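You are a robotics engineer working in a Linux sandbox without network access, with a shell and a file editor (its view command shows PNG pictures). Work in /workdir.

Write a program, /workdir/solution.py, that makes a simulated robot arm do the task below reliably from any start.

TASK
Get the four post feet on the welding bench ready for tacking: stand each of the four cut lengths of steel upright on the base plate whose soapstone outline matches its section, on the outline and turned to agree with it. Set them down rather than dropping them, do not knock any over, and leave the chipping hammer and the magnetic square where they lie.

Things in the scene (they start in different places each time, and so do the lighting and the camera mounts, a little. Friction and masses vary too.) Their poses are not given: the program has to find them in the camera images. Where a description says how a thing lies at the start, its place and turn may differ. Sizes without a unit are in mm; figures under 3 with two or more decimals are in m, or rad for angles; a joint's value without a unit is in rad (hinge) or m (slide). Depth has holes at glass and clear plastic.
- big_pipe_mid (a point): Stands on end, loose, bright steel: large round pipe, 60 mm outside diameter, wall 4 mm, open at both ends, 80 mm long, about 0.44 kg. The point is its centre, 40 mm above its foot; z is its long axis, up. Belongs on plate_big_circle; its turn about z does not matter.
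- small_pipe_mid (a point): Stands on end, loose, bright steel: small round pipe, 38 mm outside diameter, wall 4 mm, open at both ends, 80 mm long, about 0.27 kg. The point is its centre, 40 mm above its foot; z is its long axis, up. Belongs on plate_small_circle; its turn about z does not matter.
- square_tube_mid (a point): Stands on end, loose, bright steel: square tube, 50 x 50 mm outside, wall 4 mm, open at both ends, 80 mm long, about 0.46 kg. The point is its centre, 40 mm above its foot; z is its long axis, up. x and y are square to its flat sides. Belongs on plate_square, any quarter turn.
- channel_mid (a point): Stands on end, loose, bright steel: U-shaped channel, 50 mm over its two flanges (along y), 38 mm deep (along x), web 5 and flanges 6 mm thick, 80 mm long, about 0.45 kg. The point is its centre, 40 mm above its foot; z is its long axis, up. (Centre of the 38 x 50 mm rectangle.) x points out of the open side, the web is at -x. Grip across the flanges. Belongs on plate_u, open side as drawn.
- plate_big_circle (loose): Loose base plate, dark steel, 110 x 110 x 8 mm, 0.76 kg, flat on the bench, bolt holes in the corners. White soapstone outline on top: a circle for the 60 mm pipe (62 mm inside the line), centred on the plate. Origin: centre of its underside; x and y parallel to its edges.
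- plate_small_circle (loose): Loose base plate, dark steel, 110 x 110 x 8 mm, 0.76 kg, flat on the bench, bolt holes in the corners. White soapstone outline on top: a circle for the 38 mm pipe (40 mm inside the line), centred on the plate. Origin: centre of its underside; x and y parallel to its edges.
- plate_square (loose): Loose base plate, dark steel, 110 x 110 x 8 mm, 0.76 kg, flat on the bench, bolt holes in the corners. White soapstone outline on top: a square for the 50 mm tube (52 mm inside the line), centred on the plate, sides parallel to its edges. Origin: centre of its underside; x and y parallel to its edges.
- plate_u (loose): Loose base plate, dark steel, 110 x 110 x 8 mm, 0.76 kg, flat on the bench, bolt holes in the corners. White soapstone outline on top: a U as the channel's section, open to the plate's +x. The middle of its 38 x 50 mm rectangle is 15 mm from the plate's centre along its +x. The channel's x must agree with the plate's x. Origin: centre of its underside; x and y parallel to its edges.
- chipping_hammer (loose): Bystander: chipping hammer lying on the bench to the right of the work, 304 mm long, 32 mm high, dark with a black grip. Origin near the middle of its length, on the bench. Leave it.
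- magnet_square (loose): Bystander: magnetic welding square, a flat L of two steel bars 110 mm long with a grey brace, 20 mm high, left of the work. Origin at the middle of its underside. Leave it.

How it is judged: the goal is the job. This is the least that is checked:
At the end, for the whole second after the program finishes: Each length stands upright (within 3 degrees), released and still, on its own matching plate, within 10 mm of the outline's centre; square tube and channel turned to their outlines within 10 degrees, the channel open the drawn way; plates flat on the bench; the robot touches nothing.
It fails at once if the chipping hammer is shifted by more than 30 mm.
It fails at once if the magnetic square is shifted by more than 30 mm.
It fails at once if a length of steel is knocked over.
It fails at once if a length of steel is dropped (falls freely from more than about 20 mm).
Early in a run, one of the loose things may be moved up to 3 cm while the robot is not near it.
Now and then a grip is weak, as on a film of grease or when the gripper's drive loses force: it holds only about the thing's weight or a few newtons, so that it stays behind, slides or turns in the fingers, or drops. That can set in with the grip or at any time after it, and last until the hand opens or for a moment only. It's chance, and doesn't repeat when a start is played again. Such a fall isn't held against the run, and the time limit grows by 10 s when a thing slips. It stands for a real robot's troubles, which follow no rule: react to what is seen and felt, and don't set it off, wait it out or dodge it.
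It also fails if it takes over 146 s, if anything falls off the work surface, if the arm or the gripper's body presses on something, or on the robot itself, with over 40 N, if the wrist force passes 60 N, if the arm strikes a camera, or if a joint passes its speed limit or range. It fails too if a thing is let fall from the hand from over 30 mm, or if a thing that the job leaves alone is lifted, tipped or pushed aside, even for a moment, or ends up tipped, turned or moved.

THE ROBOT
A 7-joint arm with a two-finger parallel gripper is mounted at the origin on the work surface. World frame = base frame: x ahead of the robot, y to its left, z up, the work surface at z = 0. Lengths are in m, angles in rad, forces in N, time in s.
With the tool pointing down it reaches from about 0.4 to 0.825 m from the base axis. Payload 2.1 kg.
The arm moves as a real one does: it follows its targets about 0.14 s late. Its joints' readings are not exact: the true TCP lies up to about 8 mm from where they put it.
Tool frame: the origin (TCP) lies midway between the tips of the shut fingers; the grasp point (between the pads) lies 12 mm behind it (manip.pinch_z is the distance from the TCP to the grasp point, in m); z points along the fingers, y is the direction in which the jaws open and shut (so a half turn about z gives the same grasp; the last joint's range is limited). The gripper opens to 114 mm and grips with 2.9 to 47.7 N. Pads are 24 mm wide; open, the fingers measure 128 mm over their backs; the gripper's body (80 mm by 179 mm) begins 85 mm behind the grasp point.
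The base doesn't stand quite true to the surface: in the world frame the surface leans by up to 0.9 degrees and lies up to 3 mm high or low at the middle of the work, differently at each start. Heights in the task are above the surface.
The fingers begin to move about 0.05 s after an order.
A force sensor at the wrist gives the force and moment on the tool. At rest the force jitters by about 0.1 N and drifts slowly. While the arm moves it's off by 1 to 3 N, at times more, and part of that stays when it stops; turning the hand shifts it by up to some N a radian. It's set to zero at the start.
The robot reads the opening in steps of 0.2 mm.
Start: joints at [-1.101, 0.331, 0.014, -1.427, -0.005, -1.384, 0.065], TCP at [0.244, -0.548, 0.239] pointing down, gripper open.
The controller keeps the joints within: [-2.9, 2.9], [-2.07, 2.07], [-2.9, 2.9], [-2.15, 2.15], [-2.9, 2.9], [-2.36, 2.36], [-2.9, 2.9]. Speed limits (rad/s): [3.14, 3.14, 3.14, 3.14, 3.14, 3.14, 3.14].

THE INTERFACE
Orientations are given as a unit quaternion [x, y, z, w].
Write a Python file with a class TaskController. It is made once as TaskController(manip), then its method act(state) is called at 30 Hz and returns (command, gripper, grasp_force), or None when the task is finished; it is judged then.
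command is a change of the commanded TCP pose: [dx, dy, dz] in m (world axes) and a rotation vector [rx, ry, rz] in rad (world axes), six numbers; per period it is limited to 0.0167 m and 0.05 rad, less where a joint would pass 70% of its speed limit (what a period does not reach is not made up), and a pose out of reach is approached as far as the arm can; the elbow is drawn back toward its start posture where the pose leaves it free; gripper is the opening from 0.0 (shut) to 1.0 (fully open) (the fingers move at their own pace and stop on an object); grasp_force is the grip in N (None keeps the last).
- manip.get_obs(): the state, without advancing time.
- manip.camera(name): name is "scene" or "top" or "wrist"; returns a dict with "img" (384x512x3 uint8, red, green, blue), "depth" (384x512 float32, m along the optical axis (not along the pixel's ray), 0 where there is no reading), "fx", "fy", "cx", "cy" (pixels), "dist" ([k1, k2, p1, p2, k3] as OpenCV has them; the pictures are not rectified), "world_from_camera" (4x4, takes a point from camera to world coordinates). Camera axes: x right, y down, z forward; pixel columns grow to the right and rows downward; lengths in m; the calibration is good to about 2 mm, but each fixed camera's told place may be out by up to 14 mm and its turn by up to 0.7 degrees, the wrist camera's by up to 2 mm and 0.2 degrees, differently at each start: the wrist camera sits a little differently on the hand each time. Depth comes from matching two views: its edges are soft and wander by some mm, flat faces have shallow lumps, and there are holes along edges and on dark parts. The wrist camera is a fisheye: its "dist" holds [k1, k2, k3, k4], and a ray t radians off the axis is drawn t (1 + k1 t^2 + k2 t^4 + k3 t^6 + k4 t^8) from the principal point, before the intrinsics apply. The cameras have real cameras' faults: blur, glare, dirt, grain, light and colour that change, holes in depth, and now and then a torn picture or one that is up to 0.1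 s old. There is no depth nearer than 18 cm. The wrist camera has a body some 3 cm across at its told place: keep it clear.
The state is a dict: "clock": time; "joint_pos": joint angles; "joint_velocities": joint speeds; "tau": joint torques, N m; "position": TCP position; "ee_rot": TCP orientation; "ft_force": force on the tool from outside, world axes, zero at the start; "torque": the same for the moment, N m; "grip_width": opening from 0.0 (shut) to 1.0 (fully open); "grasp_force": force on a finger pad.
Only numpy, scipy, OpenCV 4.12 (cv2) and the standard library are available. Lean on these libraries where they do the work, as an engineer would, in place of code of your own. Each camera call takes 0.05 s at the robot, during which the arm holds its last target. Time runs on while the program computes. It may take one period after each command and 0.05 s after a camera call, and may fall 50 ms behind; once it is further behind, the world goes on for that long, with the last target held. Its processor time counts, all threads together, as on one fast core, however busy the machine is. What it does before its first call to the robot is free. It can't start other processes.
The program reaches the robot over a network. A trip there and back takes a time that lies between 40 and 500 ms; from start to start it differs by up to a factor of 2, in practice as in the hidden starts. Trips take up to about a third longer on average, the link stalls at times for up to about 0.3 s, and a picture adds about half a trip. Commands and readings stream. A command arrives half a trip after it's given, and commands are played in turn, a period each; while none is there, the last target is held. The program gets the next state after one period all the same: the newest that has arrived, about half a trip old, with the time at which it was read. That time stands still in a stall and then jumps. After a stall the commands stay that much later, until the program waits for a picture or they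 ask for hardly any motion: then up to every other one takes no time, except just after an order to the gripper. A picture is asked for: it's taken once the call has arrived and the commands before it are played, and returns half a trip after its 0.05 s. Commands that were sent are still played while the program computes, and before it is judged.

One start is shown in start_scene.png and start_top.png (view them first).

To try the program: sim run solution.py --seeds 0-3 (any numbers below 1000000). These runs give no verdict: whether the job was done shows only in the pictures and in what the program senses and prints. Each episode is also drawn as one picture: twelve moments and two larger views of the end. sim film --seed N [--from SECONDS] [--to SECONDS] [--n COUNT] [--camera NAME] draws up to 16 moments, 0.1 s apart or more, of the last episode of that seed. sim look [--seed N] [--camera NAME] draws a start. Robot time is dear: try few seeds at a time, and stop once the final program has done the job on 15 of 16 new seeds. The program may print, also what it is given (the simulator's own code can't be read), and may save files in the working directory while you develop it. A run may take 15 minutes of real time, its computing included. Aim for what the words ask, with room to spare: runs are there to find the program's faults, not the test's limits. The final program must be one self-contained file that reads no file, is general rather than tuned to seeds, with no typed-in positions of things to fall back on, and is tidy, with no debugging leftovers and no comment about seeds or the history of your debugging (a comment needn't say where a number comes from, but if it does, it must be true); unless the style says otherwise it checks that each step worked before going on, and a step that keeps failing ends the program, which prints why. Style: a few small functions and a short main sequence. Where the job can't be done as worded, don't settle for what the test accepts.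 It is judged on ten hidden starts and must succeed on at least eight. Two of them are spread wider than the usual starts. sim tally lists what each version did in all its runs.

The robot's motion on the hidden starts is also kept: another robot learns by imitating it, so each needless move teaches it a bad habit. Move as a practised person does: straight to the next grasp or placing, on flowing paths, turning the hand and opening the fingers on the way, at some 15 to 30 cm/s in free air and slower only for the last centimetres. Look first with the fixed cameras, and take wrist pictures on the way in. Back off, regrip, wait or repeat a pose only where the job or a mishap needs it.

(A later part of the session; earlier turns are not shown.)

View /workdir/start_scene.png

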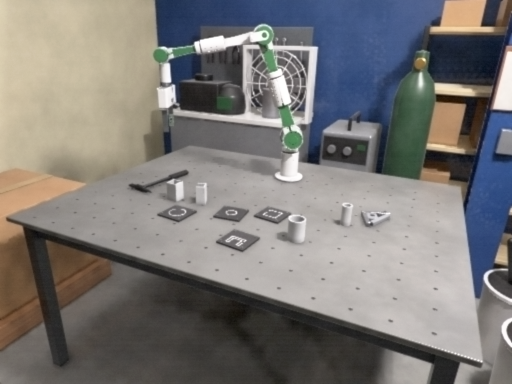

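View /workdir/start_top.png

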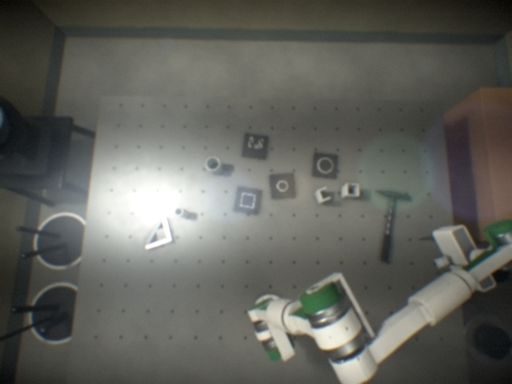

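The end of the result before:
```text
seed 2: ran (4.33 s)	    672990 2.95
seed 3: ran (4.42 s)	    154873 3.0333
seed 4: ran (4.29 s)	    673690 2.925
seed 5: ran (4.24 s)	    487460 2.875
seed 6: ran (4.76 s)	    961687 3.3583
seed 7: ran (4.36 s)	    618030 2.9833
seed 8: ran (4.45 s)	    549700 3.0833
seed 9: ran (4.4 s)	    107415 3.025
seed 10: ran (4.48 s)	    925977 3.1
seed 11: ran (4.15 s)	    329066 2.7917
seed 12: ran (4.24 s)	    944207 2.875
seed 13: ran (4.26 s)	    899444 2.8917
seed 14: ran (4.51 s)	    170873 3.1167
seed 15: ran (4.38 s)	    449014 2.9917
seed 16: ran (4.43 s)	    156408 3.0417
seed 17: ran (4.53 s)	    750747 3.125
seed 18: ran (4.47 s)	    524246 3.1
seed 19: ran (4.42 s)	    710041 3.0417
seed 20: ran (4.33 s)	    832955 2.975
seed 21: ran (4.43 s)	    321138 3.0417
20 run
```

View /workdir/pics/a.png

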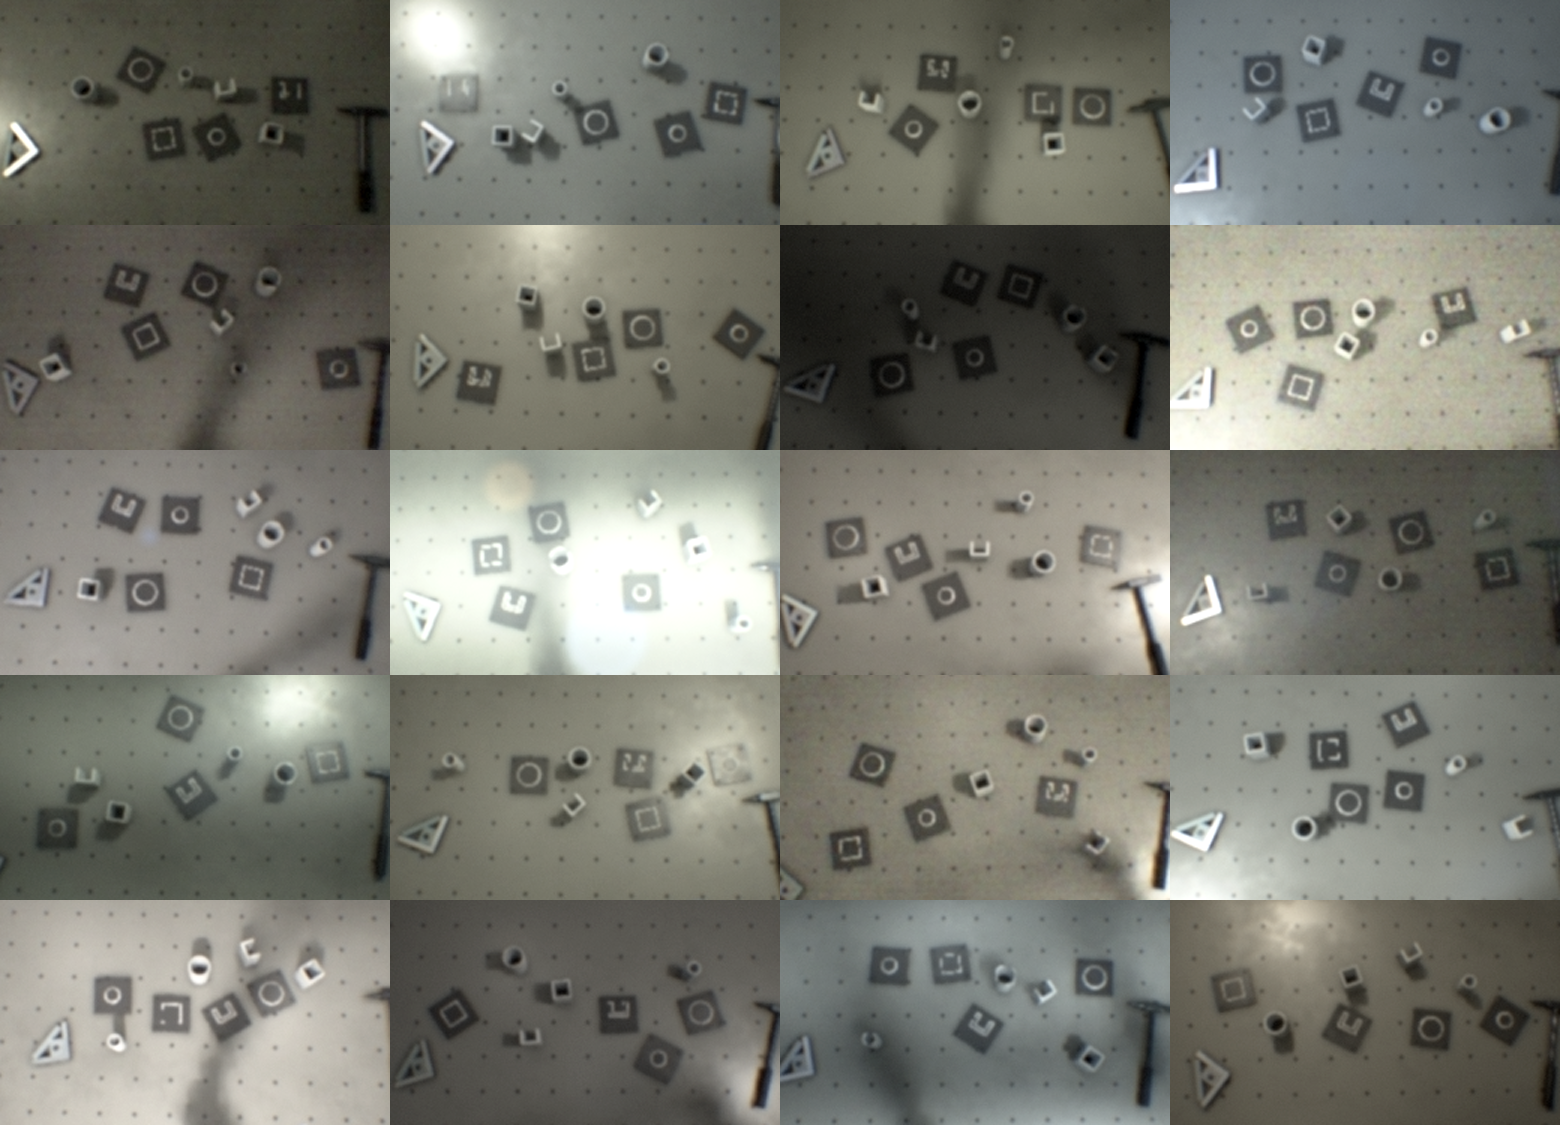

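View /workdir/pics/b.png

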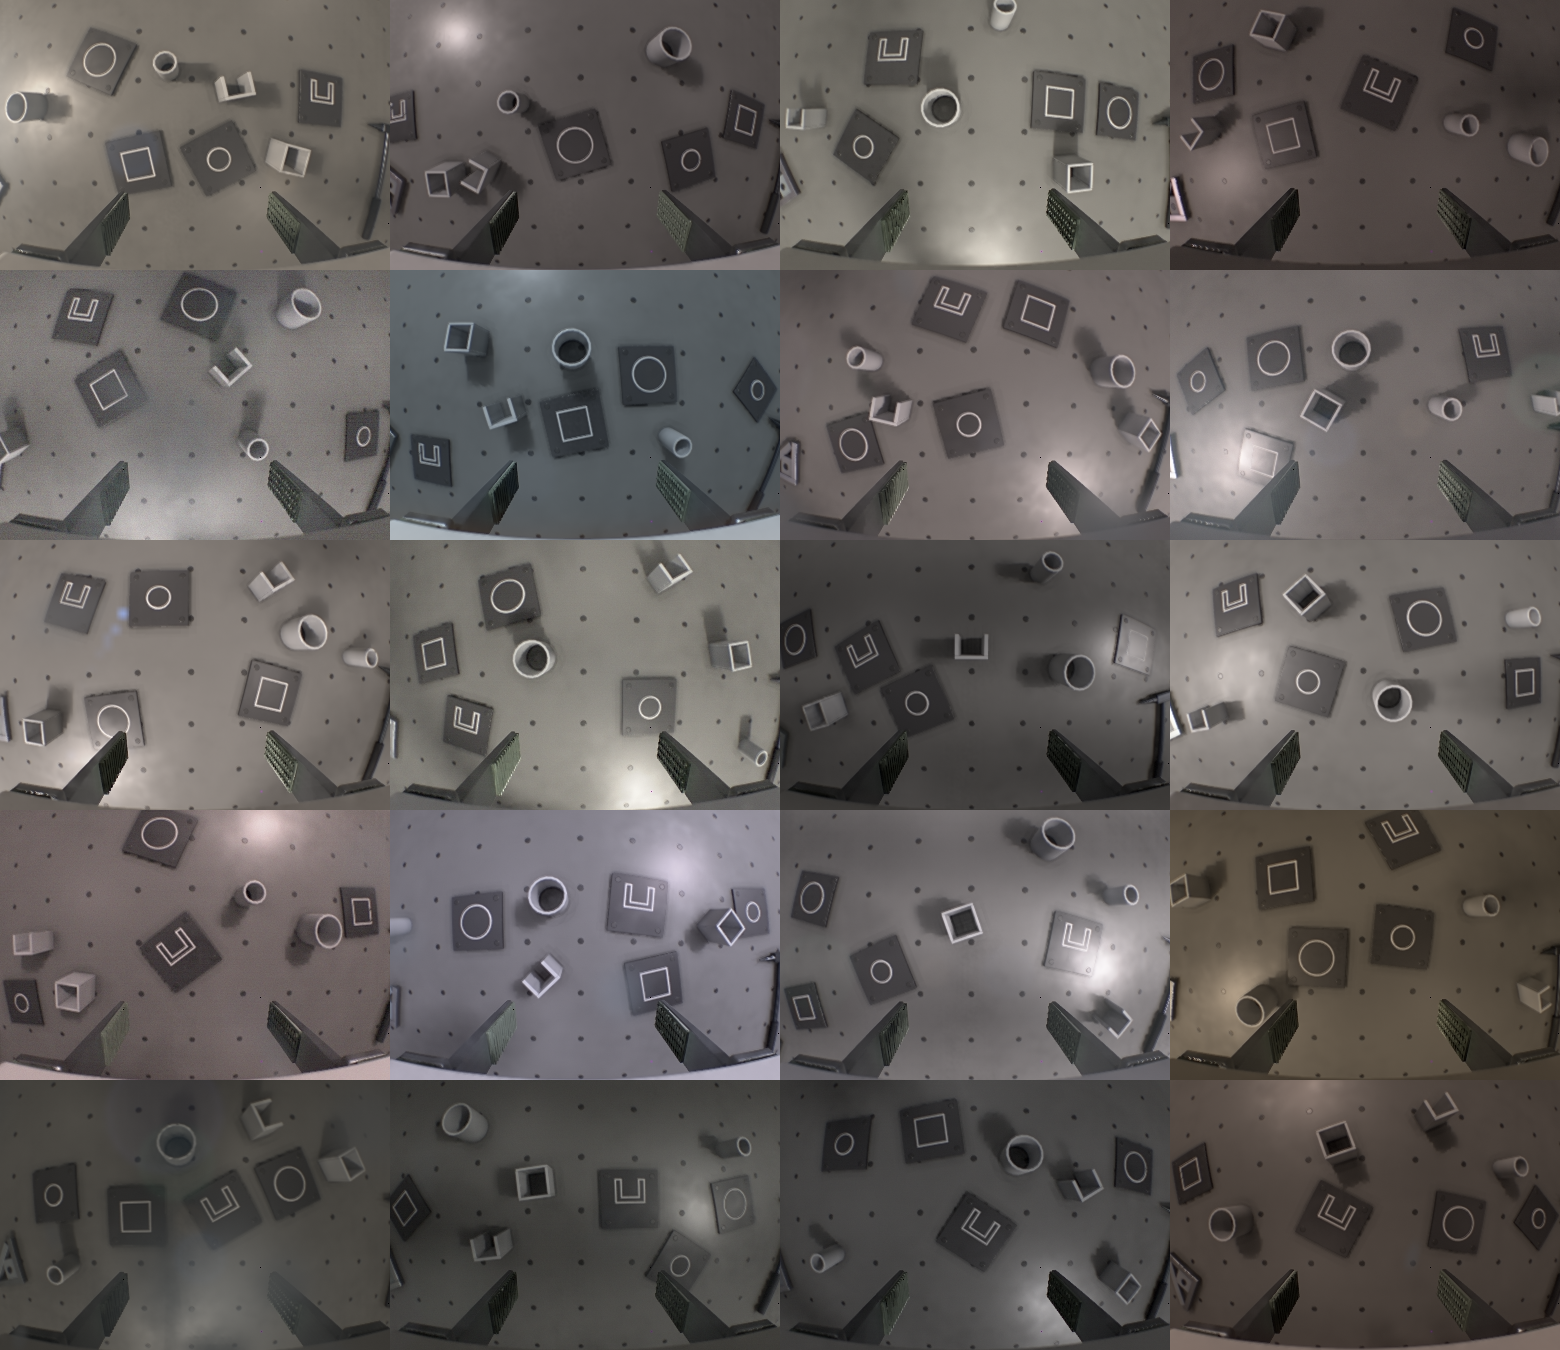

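```bash
cd /workdir; cat > lib0.py <<'E'
import pickle,numpy as np,cv2
np.set_printoptions(precision=4,suppress=True,linewidth=150)
def K(c): return np.array([[c['fx'],0,c['cx']],[0,c['fy'],c['cy']],[0,0,1.]])
def rays(c):
    uv=np.mgrid[:384,:512][::-1].reshape(2,-1).T.astype('f8')[:,None]
    f=cv2.fisheye.undistortPoints if len(c['dist'])==4 else cv2.undistortPoints
    r=f(uv,K(c),c['dist']).reshape(384,512,2)
    return np.dstack([r,np.ones((384,512))])
def cloud(c):
    T=c['world_from_camera']; return (rays(c)*c['depth'][...,None])@T[:3,:3].T+T[:3,3]
def proj(c,P):
    T=np.linalg.inv(c['world_from_camera']); q=(P.reshape(-1,3)@T[:3,:3].T+T[:3,3])[:,None]
    f=cv2.fisheye.projectPoints if len(c['dist'])==4 else cv2.projectPoints
    return f(q,np.zeros(3),np.zeros(3),K(c),c['dist'])[0].reshape(P.shape[:-1]+(2,)).astype('f4')
def plane(c):
    P=cloud(c); m=(c['depth']>0)&(abs(P[...,2])<.04)&(P[...,0]>.3)&(P[...,0]<.88)&(abs(P[...,1])<.5)
    Q=P[m]; A=np.c_[Q[:,:2],np.ones(len(Q))]; k=np.ones(len(Q),bool)
    for t in (.01,.006,.004,.003):
        p=np.linalg.lstsq(A[k],Q[k,2],rcond=None)[0]; r=Q[:,2]-A@p; k=abs(r)<t
    return P,p,1.48*np.median(abs(r))
E
cat > v3.py <<'E'
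from lib0 import *
rows=[]
for s in (3,6,9,11,15,18):
    o=pickle.load(open(f'data/seed{s}.pkl','rb')); r=[]
    for n in ('top','scene','wrist'):
        c=o[n]; P,p,sd=plane(c); print(s,n,p,p@[.6,0,1],sd)
        h=P[...,2]-P[...,0]*p[0]-P[...,1]*p[1]-p[2]
        X,Y=np.meshgrid(np.arange(.85,.35,-.002),np.arange(.5,-.5,-.002),indexing='ij')
        uv=proj(c,np.dstack([X,Y,X*p[0]+Y*p[1]+p[2]+.008]))
        hv=cv2.applyColorMap(np.clip(np.sqrt(np.clip(h+.005,0,1)/.09)*255,0,255).astype('u1'),cv2.COLORMAP_TURBO); hv[c['depth']==0]=0
        a=cv2.remap(hv,uv,None,cv2.INTER_NEAREST)
        if n=='scene' and s in(3,11,15): a=cv2.remap(c['img'][...,::-1].copy(),uv,None,cv2.INTER_LINEAR)
        m=(c['depth']>0)&(h>.035)&(h<.1)
        if n=='scene':
            for q in P[m]: cv2.circle(a,(int((.5-q[1])/.002),int((.85-q[0])/.002)),0,(255,0,255))
        r.append(a)
    rows.append(np.hstack(r))
cv2.imwrite('pics/a.png',np.vstack(rows))
E
python3 v3.py
```

View /workdir/pics/a.png

```text
3 top [ 0.0107 -0.0036 -0.0072] -0.0008027627638579017 0.0033183427838904393
3 scene [ 0.0161  0.0007 -0.0136] -0.003959357857087439 0.0030587365453160955
3 wrist [ 0.0241  0.0045 -0.0082] 0.006295523473610468 0.0012849251710037105
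6 top [-0.009  -0.0037  0.0053] -0.0001348572692203131 0.003126944255697557
6 scene [-0.0064  0.0052  0.0019] -0.001955409162148256 0.003000547077871866
6 wrist [-0.0013  0.0023  0.0086] 0.007839761493574283 0.001274297394616539
9 top [-0.0094 -0.0068  0.0079] 0.0022597619599969915 0.0031893384366771652
9 scene [-0.012   0.0039  0.0006] -0.0066009376943410416 0.003045094807099211
9 wrist [ 0.0025 -0.0072  0.0022] 0.0036848002694221836 0.001247077394162118
11 top [-0.0024 -0.0058 -0.0023] -0.003718700343730277 0.00318006099228608
11 scene [-0.0031 -0.0079  0.0049] 0.003000857467116522 0.0029472983781312634
11 wrist [ 0.0156 -0.0091 -0.0083] 0.001059661674016681 0.0012886401545324784
15 top [-0.0051  0.0164  0.0029] -0.00023406216797607722 0.0031969083643272997
15 scene [ 0.0026  0.019  -0.0181] -0.01654921401641005 0.00295287730611983
15 wrist [ 0.0099  0.0114 -0.0025] 0.0034747954272574357 0.0012970219111212388
18 top [ 0.0117  0.0102 -0.0138] -0.00677687318982286 0.0032462181585087937
18 scene [ 0.0158  0.009  -0.022 ] -0.012495212873167209 0.002902525094928348
18 wrist [ 0.023   0.0011 -0.0029] 0.010847291101550059 0.001333902990575667
```

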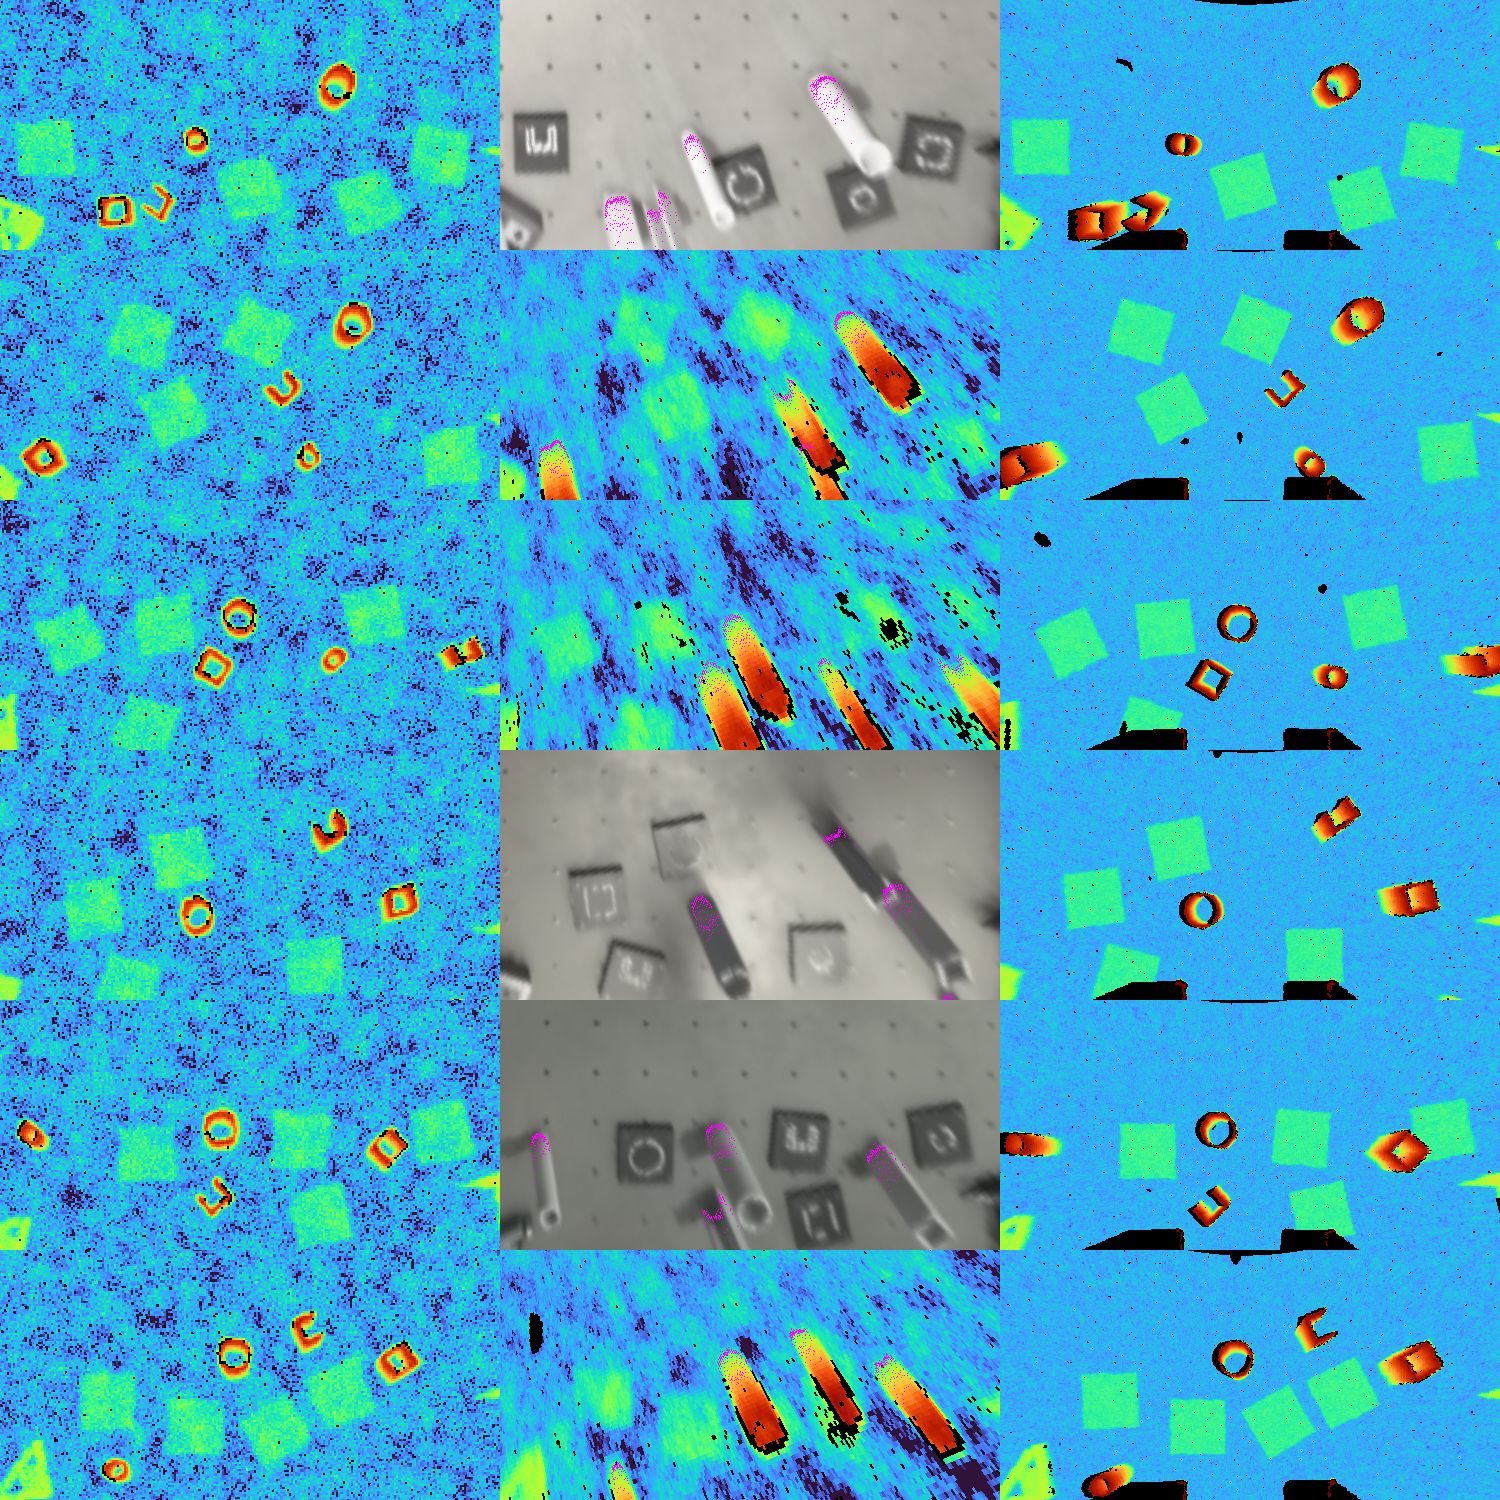

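```bash
cd /workdir; cat > per.py <<'E'
from dataclasses import dataclass, field
from functools import lru_cache

import cv2
import numpy as np
from scipy import ndimage
from scipy.optimize import linear_sum_assignment
from scipy.spatial.transform import Rotation

cv2.setNumThreads(1)

KINDS = ("big pipe", "small pipe", "square tube", "channel")
WIDTH = dict(zip(KINDS, (0.060, 0.038, 0.050, 0.050)))
SYMMETRY = dict(zip(KINDS, (0.0, 0.0, np.pi / 2, 2 * np.pi)))
LENGTH, WALL = 0.080, 0.004
PLATE_SIDE, PLATE_TOP, U_OFFSET = 0.110, 0.008, 0.015
WORK_AREA = np.array([[0.30, -0.52], [0.92, 0.52]])

def heading(yaw):
    return np.array([np.cos(yaw), np.sin(yaw)])

def section_distance(kind, x, y):
    if "pipe" in kind:
        return np.hypot(x, y) - WIDTH[kind] / 2
    if kind == "square tube":
        return np.maximum(abs(x), abs(y)) - 0.025
    slot = np.maximum(-0.014 - x, abs(y) - 0.019)
    return np.maximum.reduce([abs(x) - 0.019, abs(y) - 0.025, -slot])

def grid(radius, step):
    n = int(round(radius / step))
    return np.mgrid[-n:n + 1, -n:n + 1].astype(np.float32) * np.float32(step)

def gradient(picture, step):
    return np.dstack([cv2.Sobel(picture, -1, 0, 1), cv2.Sobel(picture, -1, 1, 0)]) / (8 * step)

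@lru_cache(maxsize=4096)
def template(part, kind, degrees, step):
    gx, gy = grid({"rim": 0.040, "outline": 0.050, "plate": 0.082}[part], step)
    c, s = heading(np.radians(degrees))
    x, y = c * gx + s * gy, c * gy - s * gx
    inside = lambda d: np.clip(0.5 - d / step, 0, 1).astype(np.float32)
    if part == "rim":
        d = section_distance(kind, x, y)
        bright = high = inside(d if kind == "channel" else np.maximum(d, -d - WALL))
    elif part == "outline":
        d = section_distance(kind, x - U_OFFSET * (kind == "channel"), y)
        bright = inside(abs(d - 0.0025) - 0.0015); high = 0 * bright
    else:
        high = inside(np.maximum(abs(x), abs(y)) - PLATE_SIDE / 2); bright = -high
    edges = np.dstack([gradient(bright, step), gradient(high, step)]).astype(np.float32)
    return edges / np.hypot(edges[..., 0], edges[..., 1]).sum()

@lru_cache(maxsize=None)
def pixel_rays(fx, fy, cx, cy, dist):
    pixels = np.indices((384, 512), float)[::-1].reshape(2, -1, 1).transpose(1, 2, 0)
    lens = cv2.fisheye if len(dist) == 4 else cv2
    rays = lens.undistortPoints(np.ascontiguousarray(pixels), np.array([[fx, 0, cx], [0, fy, cy], [0, 0, 1]]), np.array(dist))
    return np.dstack([rays.reshape(384, 512, 2), np.ones((384, 512))]).astype(np.float32)

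class View:
    def __init__(self, shot):
        self.pose = shot["world_from_camera"]
        self.lens = shot["fx"], shot["fy"], shot["cx"], shot["cy"], tuple(shot["dist"])
        self.points = cv2.transform(pixel_rays(*self.lens) * shot["depth"][..., None], self.pose[:3])
        self.valid = shot["depth"] > 0
        self.plane = self.fit_bench()
        self.height = self.points[..., 2] - self.points[..., :2] @ self.plane[:2].astype(np.float32) - np.float32(self.plane[2])
        self.height[~self.valid] = 0
        self.height = np.where(self.valid, self.height, cv2.medianBlur(self.height, 3))
        self.valid = self.valid | (cv2.medianBlur(self.valid.astype(np.uint8), 3) > 0)
        self.grey = np.log(cv2.cvtColor(shot["img"], cv2.COLOR_RGB2GRAY).astype(np.float32) + 10)

    def fit_bench(self):
        p = self.points[::4, ::4][self.valid[::4, ::4]].astype(float)
        p = p[(abs(p[:, 2]) < 0.04) & (p[:, :2] > WORK_AREA[0]).all(1) & (p[:, :2] < WORK_AREA[1]).all(1)]
        a, keep = np.c_[p[:, :2], np.ones(len(p))], np.ones(len(p), bool)
        for band in (0.010, 0.005, 0.004, 0.003, 0.003, 0.003):
            plane = np.linalg.lstsq(a[keep], p[keep, 2], rcond=None)[0]
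            keep = abs(p[:, 2] - a @ plane) < band
        return plane

    def project(self, points):
        fx, fy, cx, cy, dist = self.lens
        x, y, z = np.moveaxis((points - self.pose[:3, 3]) @ self.pose[:3, :3], -1, 0)
        r = np.hypot(x, y) + 1e-9
        if len(dist) == 4:
            t = np.arctan2(r, z); k = dist
        else:
            t = r / z; k = dist[:2]
        s = t * np.polyval([*k[::-1], 1], t * t) / r
        return np.stack([fx * s * x + cx, fy * s * y + cy], -1).astype(np.float32)

    def level(self, centre, radius, step, height):
        x, y = grid(radius, step) + np.reshape(centre, (2, 1, 1))
        return self.project(np.dstack([x, y, self.plane[0] * x + self.plane[1] * y + self.plane[2] + height]))

    def edges(self, centre, radius, step, height):
        uv = self.level(centre, radius, step, height)
        take = lambda a: cv2.remap(a, uv, None, cv2.INTER_LINEAR, borderMode=cv2.BORDER_REPLICATE)
        grey, high = take(self.grey), take(self.height)
        known = cv2.remap(self.valid.astype(np.uint8), uv, None, cv2.INTER_NEAREST)
        g = gradient(grey, step)
        h = gradient(np.clip(high, height - 0.04, height + .002) / min(height, 0.04), step)
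        if height < .02:
            clear = cv2.erode((known & (high < 0.02)).astype(np.uint8), None)
            h *= clear[..., None]
        soft = lambda v, knee: v / np.sqrt((v * v).sum(-1, keepdims=True) + knee ** 2)
        return np.dstack([soft(g, 30.), soft(h, 100.)]).astype(np.float32)

    def match(self, part, kind, centre, reach, degrees, step, height=None):
        height = height or (LENGTH if part == "rim" else PLATE_TOP)
        n = int(round(reach / step))
        half = len(template(part, kind, degrees[0], step)) // 2
        edges = self.edges(centre, (half + n) * step, step, height)
        scores = np.array([cv2.matchTemplate(edges, template(part, kind, d, step), cv2.TM_CCORR) for d in degrees])
        k, i, j = np.unravel_index(scores.argmax(), scores.shape)
        return float(scores[k, i, j]), centre + (np.array([i, j]) - n) * step, degrees[k]

def peaks(score, count, spacing):
    score = score.copy()
    for _ in range(count):
        _, best, _, (j, i) = cv2.minMaxLoc(score)
        yield best, np.array([i, j])
        cv2.circle(score, (j, i), spacing, -1e3, -1)

def survey(view):
    step = 0.004
    centre = WORK_AREA.mean(0)
    radius = 0.52
    corner = centre - radius
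    xy = np.dstack(grid(radius, step)) + centre
    area = ((xy > WORK_AREA[0]) & (xy < WORK_AREA[1])).all(-1)
    arm = cv2.dilate((view.height > 0.12).astype(np.uint8), None, iterations=6) > 0
    tall = view.points[(view.height > 0.05) & ~arm][:, :2]
    bins = [c + step * (np.arange(len(xy) + 1) - .5) for c in corner]
    count = np.histogram2d(*tall.T, bins)[0].astype(np.float32)
    disc = (np.hypot(*grid(0.036, step)) < 0.036).astype(np.float32)
    lengths = [(s, corner + ij * step) for s, ij in peaks(cv2.GaussianBlur(cv2.filter2D(count, -1, disc), (0, 0), 2) * area, 5, 16)]
    high = cv2.remap(view.height, view.level(centre, radius, step, PLATE_TOP), None, cv2.INTER_NEAREST)
    flat = 1 - np.minimum(abs(cv2.medianBlur(high, 3) / PLATE_TOP - 1), 1.5)
    disc = (np.hypot(*grid(0.056, step)) < 0.056).astype(np.float32)
    plates = [(s, corner + ij * step) for s, ij in peaks(cv2.filter2D(flat, -1, disc / disc.sum()) * area, 5, 25)]
    return lengths, plates
E
cat > t1.py <<'E'
from per import *
import pickle,time
np.set_printoptions(precision=2,suppress=True,linewidth=170)
YA={'big pipe':[0],'small pipe':[0],'square tube':list(range(0,90,10)),'channel':list(range(0,360,10))}
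for s in range(2,22):
    o=pickle.load(open(f'data/seed{s}.pkl','rb')); t=time.time(); v=View(o['top']); w=View(o['wrist'])
    L,P=survey(v); t1=time.time()-t
    M=[[v.match('rim',k,xy,.012,YA[k],.002) for k in KINDS] for _,xy in L[:4]]
    Q=[v.match('plate',None,xy,.016,list(range(0,90,5)),.002) for _,xy in P[:4]]
    N=[[v.match('outline',k,q[1],.004,[q[2]+90*i for i in range(4 if k=='channel' else 1)],.002) for k in KINDS] for q in Q]
    t2=time.time()-t
    print(s,np.array([l[0] for l in L]),np.array([l[0] for l in P]),np.array([q[0] for q in Q]),round(t1,2),round(t2,2))
    for A,part in((M,'rim'),(N,'outline')):
        S=np.array([[m[0] for m in r] for r in A]); i,j=linear_sum_assignment(-S)
        import itertools
        tot=sorted(S[range(4),p].sum() for p in itertools.permutations(range(4)))
        W=[]
        for a,b in zip(i,j):
            ww=[w.match(part,k,A[a][b][1],.03,YA[k],.002) for k in KINDS]; kb=np.argmax([x[0] for x in ww])
            W.append(f"{b}{'=' if kb==b else '!%d'%kb} {S[a,b]:.2f}/{ww[kb][0]:.2f}/{sorted(x[0] for x in ww)[-2]:.2f} {(ww[kb][1]-A[a][b][1])*1000} {A[a][b][2]}/{ww[kb][2]}")
        print('    ',part[:3],round(tot[-1]-tot[-2],2),' | '.join(W))
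E
OMP_NUM_THREADS=1 python3 t1.py
```

```text
2 [69.73 65.35 54.23 39.36  7.41] [0.81 0.81 0.72 0.64 0.21] [1.23 1.29 1.25 0.81] 0.07 0.55
     rim 0.27 2= 0.80/1.26/1.22 [ 6. 26.] 80/80 | 0= 0.62/1.03/0.53 [-6.  4.] 0/0 | 3= 1.02/1.35/0.75 [-4.  2.] 10/10 | 1= 0.54/1.42/0.52 [-4.  4.] 0/0
     out 0.47 0= 0.57/0.88/0.21 [-4.  2.] 65/0 | 2= 0.58/0.86/0.52 [-6.  0.] 10/10 | 1= 0.62/0.90/0.16 [-4.  0.] 25/0 | 3= 0.22/0.84/0.52 [-8.  0.] 0/0
3 [70.27 55.6  33.14 28.45 12.33] [0.85 0.84 0.83 0.82 0.3 ] [1.15 0.82 1.22 1.16] 0.03 0.46
     rim 0.17 0= 0.64/1.22/0.76 [ 4. 14.] 0/0 | 2!3 0.57/1.14/1.07 [6. 6.] 80/90 | 3= 0.91/1.39/0.76 [ 2. 10.] 60/60 | 1= 0.59/1.39/0.47 [ 4. 10.] 0/0
     out 0.37 0= 0.56/0.90/0.21 [ 4. 12.] 15/0 | 3= 0.10/0.77/0.47 [ 0. 10.] 0/0 | 2= 0.51/0.82/0.41 [ 6. 16.] 80/80 | 1= 0.56/0.91/0.17 [ 4. 14.] 20/0
4 [67.33 60.98 49.21 47.55  8.24] [0.85 0.84 0.82 0.79 0.25] [1.28 1.25 1.13 1.19] 0.02 0.46
     rim 0.1 2!3 0.80/1.20/1.06 [24. -4.] 10/180 | 3= 0.76/1.02/0.55 [10.  0.] 350/350 | 1= 0.58/1.26/0.53 [14.  2.] 0/0 | 0= 0.77/1.42/0.57 [14. -2.] 0/0
     out 0.41 1= 0.58/0.89/0.17 [10. -2.] 55/0 | 0= 0.52/0.85/0.21 [16. -2.] 85/0 | 2= 0.43/0.82/0.50 [14. -2.] 0/0 | 3= 0.25/0.77/0.44 [8. 0.] 0/0
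5 [84.33 64.93 41.24 37.89  9.9 ] [0.85 0.84 0.84 0.83 0.24] [1.19 1.24 1.29 1.19] 0.02 0.46
     rim 0.18 2= 0.60/1.33/1.32 [10.  6.] 70/70 | 0= 0.68/0.81/0.62 [12.  4.] 0/0 | 1= 0.78/1.20/0.51 [12.  2.] 0/0 | 3= 0.63/1.27/0.69 [6. 4.] 40/40
     out 0.52 3= 0.30/0.86/0.59 [8. 2.] 335/340 | 1= 0.53/0.88/0.18 [28. -8.] 80/0 | 2= 0.52/0.85/0.50 [8. 2.] 10/10 | 0= 0.54/0.88/0.23 [6. 4.] 0/0
6 [91.95 66.73 45.03 28.53 12.34] [0.82 0.82 0.81 0.81 0.18] [1.23 1.2  1.25 1.26] 0.02 0.47
     rim 0.38 2!3 0.72/1.19/1.04 [12. -2.] 30/120 | 0= 0.79/1.12/0.66 [10.  6.] 0/0 | 3= 1.04/1.48/0.82 [10.  4.] 40/40 | 1= 0.62/1.27/0.50 [10.  4.] 0/0
     out 0.58 0= 0.62/0.88/0.23 [6. 4.] 65/0 | 3= 0.29/0.80/0.56 [8. 6.] 345/340 | 1= 0.52/0.87/0.21 [8. 6.] 5/0 | 2= 0.58/0.84/0.48 [8. 4.] 25/30
7 [78.39 48.05 40.72 37.46  8.47] [0.83 0.83 0.82 0.8  0.21] [1.31 1.1  1.22 1.25] 0.02 0.46
     rim 0.17 2!3 0.62/1.26/1.24 [ 6. 12.] 80/260 | 0= 0.56/1.30/0.57 [6. 4.] 0/0 | 3= 0.80/1.40/0.83 [6. 6.] 20/20 | 1= 0.82/1.19/0.51 [6. 4.] 0/0
     out 0.5 0= 0.55/0.95/0.21 [4. 4.] 5/0 | 2= 0.50/0.89/0.52 [2. 4.] 15/10 | 3= 0.30/0.80/0.51 [4. 6.] 350/350 | 1= 0.55/0.85/0.19 [4. 4.] 55/0
8 [78.01 73.02 45.48 38.31  9.71] [0.78 0.68 0.67 0.67 0.16] [1.24 1.26 1.23 1.23] 0.02 0.48
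     rim 0.25 2!3 0.77/1.12/1.04 [12. 14.] 50/230 | 0= 0.53/1.10/0.63 [10. 14.] 0/0 | 3= 1.05/1.37/0.72 [ 8. 12.] 350/350 | 1= 0.78/1.13/0.53 [ 6. 14.] 0/0
     out 0.56 3= 0.30/0.89/0.55 [ 6. 14.] 340/340 | 1= 0.61/0.90/0.17 [ 6. 12.] 15/0 | 2= 0.58/0.82/0.46 [ 6. 14.] 75/70 | 0= 0.65/0.90/0.20 [22. 16.] 10/0
9 [63.01 56.5  43.85 32.34  7.97] [0.86 0.82 0.81 0.78 0.24] [1.21 1.15 1.2  1.23] 0.03 0.45
     rim 0.26 3= 0.74/0.97/0.46 [-4. -8.] 20/20 | 2= 0.83/1.53/1.44 [-4. -4.] 60/60 | 0= 0.60/1.39/0.61 [-4. -2.] 0/0 | 1= 0.67/1.30/0.53 [-16.  16.] 0/0
     out 0.5 0= 0.54/0.93/0.20 [-8. -2.] 5/0 | 2= 0.52/0.42/0.36 [-10.  -4.] 70/70 | 1= 0.50/0.80/0.17 [-12.  -2.] 25/0 | 3= 0.29/0.88/0.54 [-4. -4.] 10/10
10 [57.35 56.15 54.12 39.46  8.86] [0.83 0.83 0.79 0.78 0.24] [1.2  1.14 1.22 1.27] 0.02 0.44
     rim 0.15 2!3 0.73/1.09/1.02 [4. 6.] 80/270 | 0= 0.77/1.19/0.73 [10.  0.] 0/0 | 3= 0.75/1.24/0.73 [10.  4.] 40/30 | 1= 0.49/1.01/0.53 [10.  2.] 0/0
     out 0.53 3= 0.29/0.87/0.60 [2. 2.] 340/340 | 2= 0.51/0.81/0.49 [6. 2.] 75/80 | 0= 0.58/0.69/0.24 [4. 0.] 5/0 | 1= 0.53/0.89/0.17 [4. 2.] 0/0
11 [75.44 62.81 51.33 51.07  6.8 ] [0.81 0.8  0.79 0.78 0.22] [0.92 0.96 0.97 0.95] 0.02 0.45
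     rim 0.09 2!3 0.40/1.12/1.00 [20.  6.] 10/290 | 3= 0.66/1.29/0.76 [22.  2.] 40/40 | 1= 0.41/0.91/0.46 [18. -6.] 0/0 | 0= 0.37/1.35/0.65 [ 26. -22.] 0/0
     out 0.22 1= 0.20/0.79/0.17 [20.  2.] 0/0 | 0= 0.35/0.93/0.23 [18.  2.] 10/0 | 3= 0.20/0.80/0.40 [18.  2.] 345/340 | 2= 0.26/0.86/0.46 [20.  2.] 10/10
12 [53.6  50.1  46.99 26.33  6.13] [0.84 0.84 0.83 0.83 0.23] [1.24 0.9  1.2  1.16] 0.02 0.45
     rim 0.22 2!3 0.68/1.13/1.05 [  8. -10.] 10/100 | 0= 0.72/1.12/0.62 [ 8. -6.] 0/0 | 1= 0.64/1.19/0.50 [ 8. -4.] 0/0 | 3= 0.78/1.60/0.85 [10. -6.] 0/0
     out 0.36 0= 0.49/0.87/0.25 [ 4. -4.] 10/0 | 2= 0.33/0.26/0.19 [10. -6.] 80/80 | 3= 0.29/0.84/0.51 [ 4. -4.] 25/20 | 1= 0.54/0.91/0.17 [26.  2.] 20/0
13 [72.14 56.78 50.63 29.27  7.85] [0.81 0.79 0.79 0.78 0.23] [1.13 1.19 1.02 1.17] 0.02 0.45
     rim 0.2 2= 0.78/1.44/1.43 [ -8. -10.] 40/40 | 1= 0.64/1.10/0.50 [-6. -8.] 0/0 | 3= 0.73/1.20/0.74 [ -8. -10.] 10/10 | 0= 0.66/1.32/0.67 [ -6. -10.] 0/0
     out 0.45 3= 0.27/0.86/0.50 [-12. -10.] 10/10 | 2= 0.48/0.80/0.43 [ -8. -10.] 10/10 | 1= 0.47/0.89/0.17 [ -8. -10.] 70/0 | 0= 0.52/0.91/0.20 [-10.  -8.] 15/0
14 [55.44 47.95 41.08 33.63  8.17] [0.84 0.79 0.78 0.78 0.23] [1.12 1.19 1.02 0.78] 0.02 0.46
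     rim 0.29 3= 0.87/1.37/0.72 [ 12. -10.] 0/0 | 0= 0.52/1.19/0.64 [  6. -10.] 0/0 | 2!3 0.55/1.13/1.09 [ 18. -12.] 80/170 | 1= 0.50/1.24/0.49 [  6. -12.] 0/0
     out 0.36 3= 0.29/0.82/0.56 [ 10. -12.] 35/40 | 1= 0.48/0.84/0.22 [ 10. -12.] 0/0 | 0= 0.47/0.85/0.22 [  6. -12.] 70/0 | 2= 0.32/0.81/0.49 [  6. -10.] 10/10
15 [52.05 50.8  50.75 37.81  7.31] [0.82 0.79 0.79 0.77 0.21] [0.97 0.77 1.   1.22] 0.02 0.46
     rim 0.23 2!3 0.36/1.18/1.14 [ 4. -6.] 40/50 | 1= 0.45/0.88/0.48 [ -4. -22.] 0/0 | 0= 0.72/1.46/0.62 [6. 0.] 0/0 | 3= 1.07/1.39/0.83 [6. 0.] 40/40
     out 0.17 2= 0.38/0.78/0.47 [ 6. -2.] 15/10 | 1= 0.07/0.88/0.21 [ 6. -2.] 10/0 | 3= 0.24/0.70/0.49 [ 6. -2.] 355/0 | 0= 0.53/0.89/0.21 [ 4. -2.] 0/0
16 [63.66 60.31 46.86 37.05  9.08] [0.84 0.84 0.82 0.81 0.16] [1.31 1.29 1.2  1.15] 0.02 0.47
     rim 0.19 0= 0.57/1.18/0.68 [16. 14.] 0/0 | 3= 0.77/1.11/0.59 [18. 12.] 50/50 | 1= 0.41/0.95/0.43 [16. 12.] 0/0 | 2!3 0.55/1.49/1.46 [16. 18.] 20/290
     out 0.49 0= 0.57/0.88/0.24 [14. 12.] 70/0 | 1= 0.55/0.91/0.18 [14. 12.] 20/0 | 2= 0.53/0.86/0.39 [14. 12.] 5/10 | 3= 0.28/0.77/0.41 [18. 12.] 350/350
17 [81.88 49.39 36.66 27.61  7.68] [0.84 0.84 0.81 0.8  0.19] [1.29 1.22 1.25 1.26] 0.02 0.46
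     rim 0.12 2!3 0.57/1.06/1.04 [18. -4.] 10/280 | 3= 0.80/1.00/0.57 [ 22. -10.] 290/300 | 0= 0.85/0.82/0.41 [ 20. -10.] 0/0 | 1= 0.56/1.15/0.52 [ 22. -10.] 0/0
     out 0.49 1= 0.58/0.91/0.18 [20. -8.] 85/0 | 3= 0.30/0.81/0.40 [ 20. -10.] 25/30 | 0= 0.63/0.92/0.20 [ 20. -10.] 85/0 | 2= 0.44/0.70/0.45 [ 20. -10.] 5/10
18 [72.33 55.76 47.25 37.16  9.04] [0.85 0.84 0.83 0.79 0.18] [1.09 1.21 1.19 1.28] 0.02 0.47
     rim 0.24 2!3 0.68/1.12/1.09 [2. 0.] 40/300 | 3= 0.87/1.36/0.75 [ 4. -6.] 290/290 | 0= 0.76/1.36/0.64 [ 2. -4.] 0/0 | 1= 0.60/1.12/0.49 [ 2. -2.] 0/0
     out 0.34 0= 0.47/0.87/0.21 [ 2. -6.] 25/0 | 1= 0.49/0.89/0.19 [ 0. -6.] 0/0 | 3= 0.30/0.87/0.44 [18. -6.] 30/30 | 2= 0.37/0.87/0.51 [-2. -6.] 0/0
19 [58.08 44.28 39.13 32.92  7.71] [0.84 0.82 0.79 0.78 0.23] [1.15 1.07 1.23 1.26] 0.03 0.47
     rim 0.26 0= 0.60/1.28/0.74 [ -4. -12.] 0/0 | 1= 0.60/1.04/0.44 [-12.  -8.] 0/0 | 2!3 0.60/1.27/0.67 [-28.  -8.] 10/190 | 3= 0.98/1.30/0.62 [ -8. -10.] 0/10
     out 0.48 0= 0.46/0.80/0.19 [-12.  -8.] 20/0 | 1= 0.53/0.90/0.24 [-10.  -8.] 65/0 | 3= 0.29/0.85/0.57 [-8. -8.] 5/0 | 2= 0.58/0.75/0.34 [ -6. -12.] 35/30
20 [65.52 49.95 47.47 34.39  9.2 ] [0.83 0.82 0.8  0.79 0.18] [1.19 1.22 1.3  1.28] 0.03 0.48
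     rim 0.2 2!3 0.73/1.29/1.07 [12. 16.] 50/230 | 0= 0.71/1.31/0.67 [10. 14.] 0/0 | 3= 0.73/1.31/0.77 [10. 14.] 40/30 | 1= 0.65/1.11/0.54 [10. 14.] 0/0
     out 0.41 2= 0.37/0.89/0.52 [ 6. 14.] 10/10 | 1= 0.50/0.90/0.18 [ 6. 14.] 85/0 | 3= 0.31/0.81/0.57 [ 6. 12.] 325/330 | 0= 0.53/0.90/0.25 [ 6. 14.] 85/0
21 [57.19 54.84 50.59 45.65  6.88] [0.84 0.84 0.83 0.81 0.22] [1.35 1.31 1.25 1.05] 0.02 0.45
     rim 0.24 3= 0.97/1.41/0.80 [-2. -8.] 30/30 | 2= 0.54/1.33/1.33 [-2. -8.] 20/20 | 1= 0.55/1.02/0.50 [ -2. -10.] 0/0 | 0= 0.57/1.23/0.67 [-4. -8.] 0/0
     out 0.48 1= 0.57/0.84/0.20 [ -2. -10.] 55/0 | 0= 0.61/0.93/0.22 [ -4. -10.] 85/0 | 3= 0.32/0.89/0.56 [ -6. -10.] 330/330 | 2= 0.41/0.77/0.38 [-8. -8.] 15/10
```

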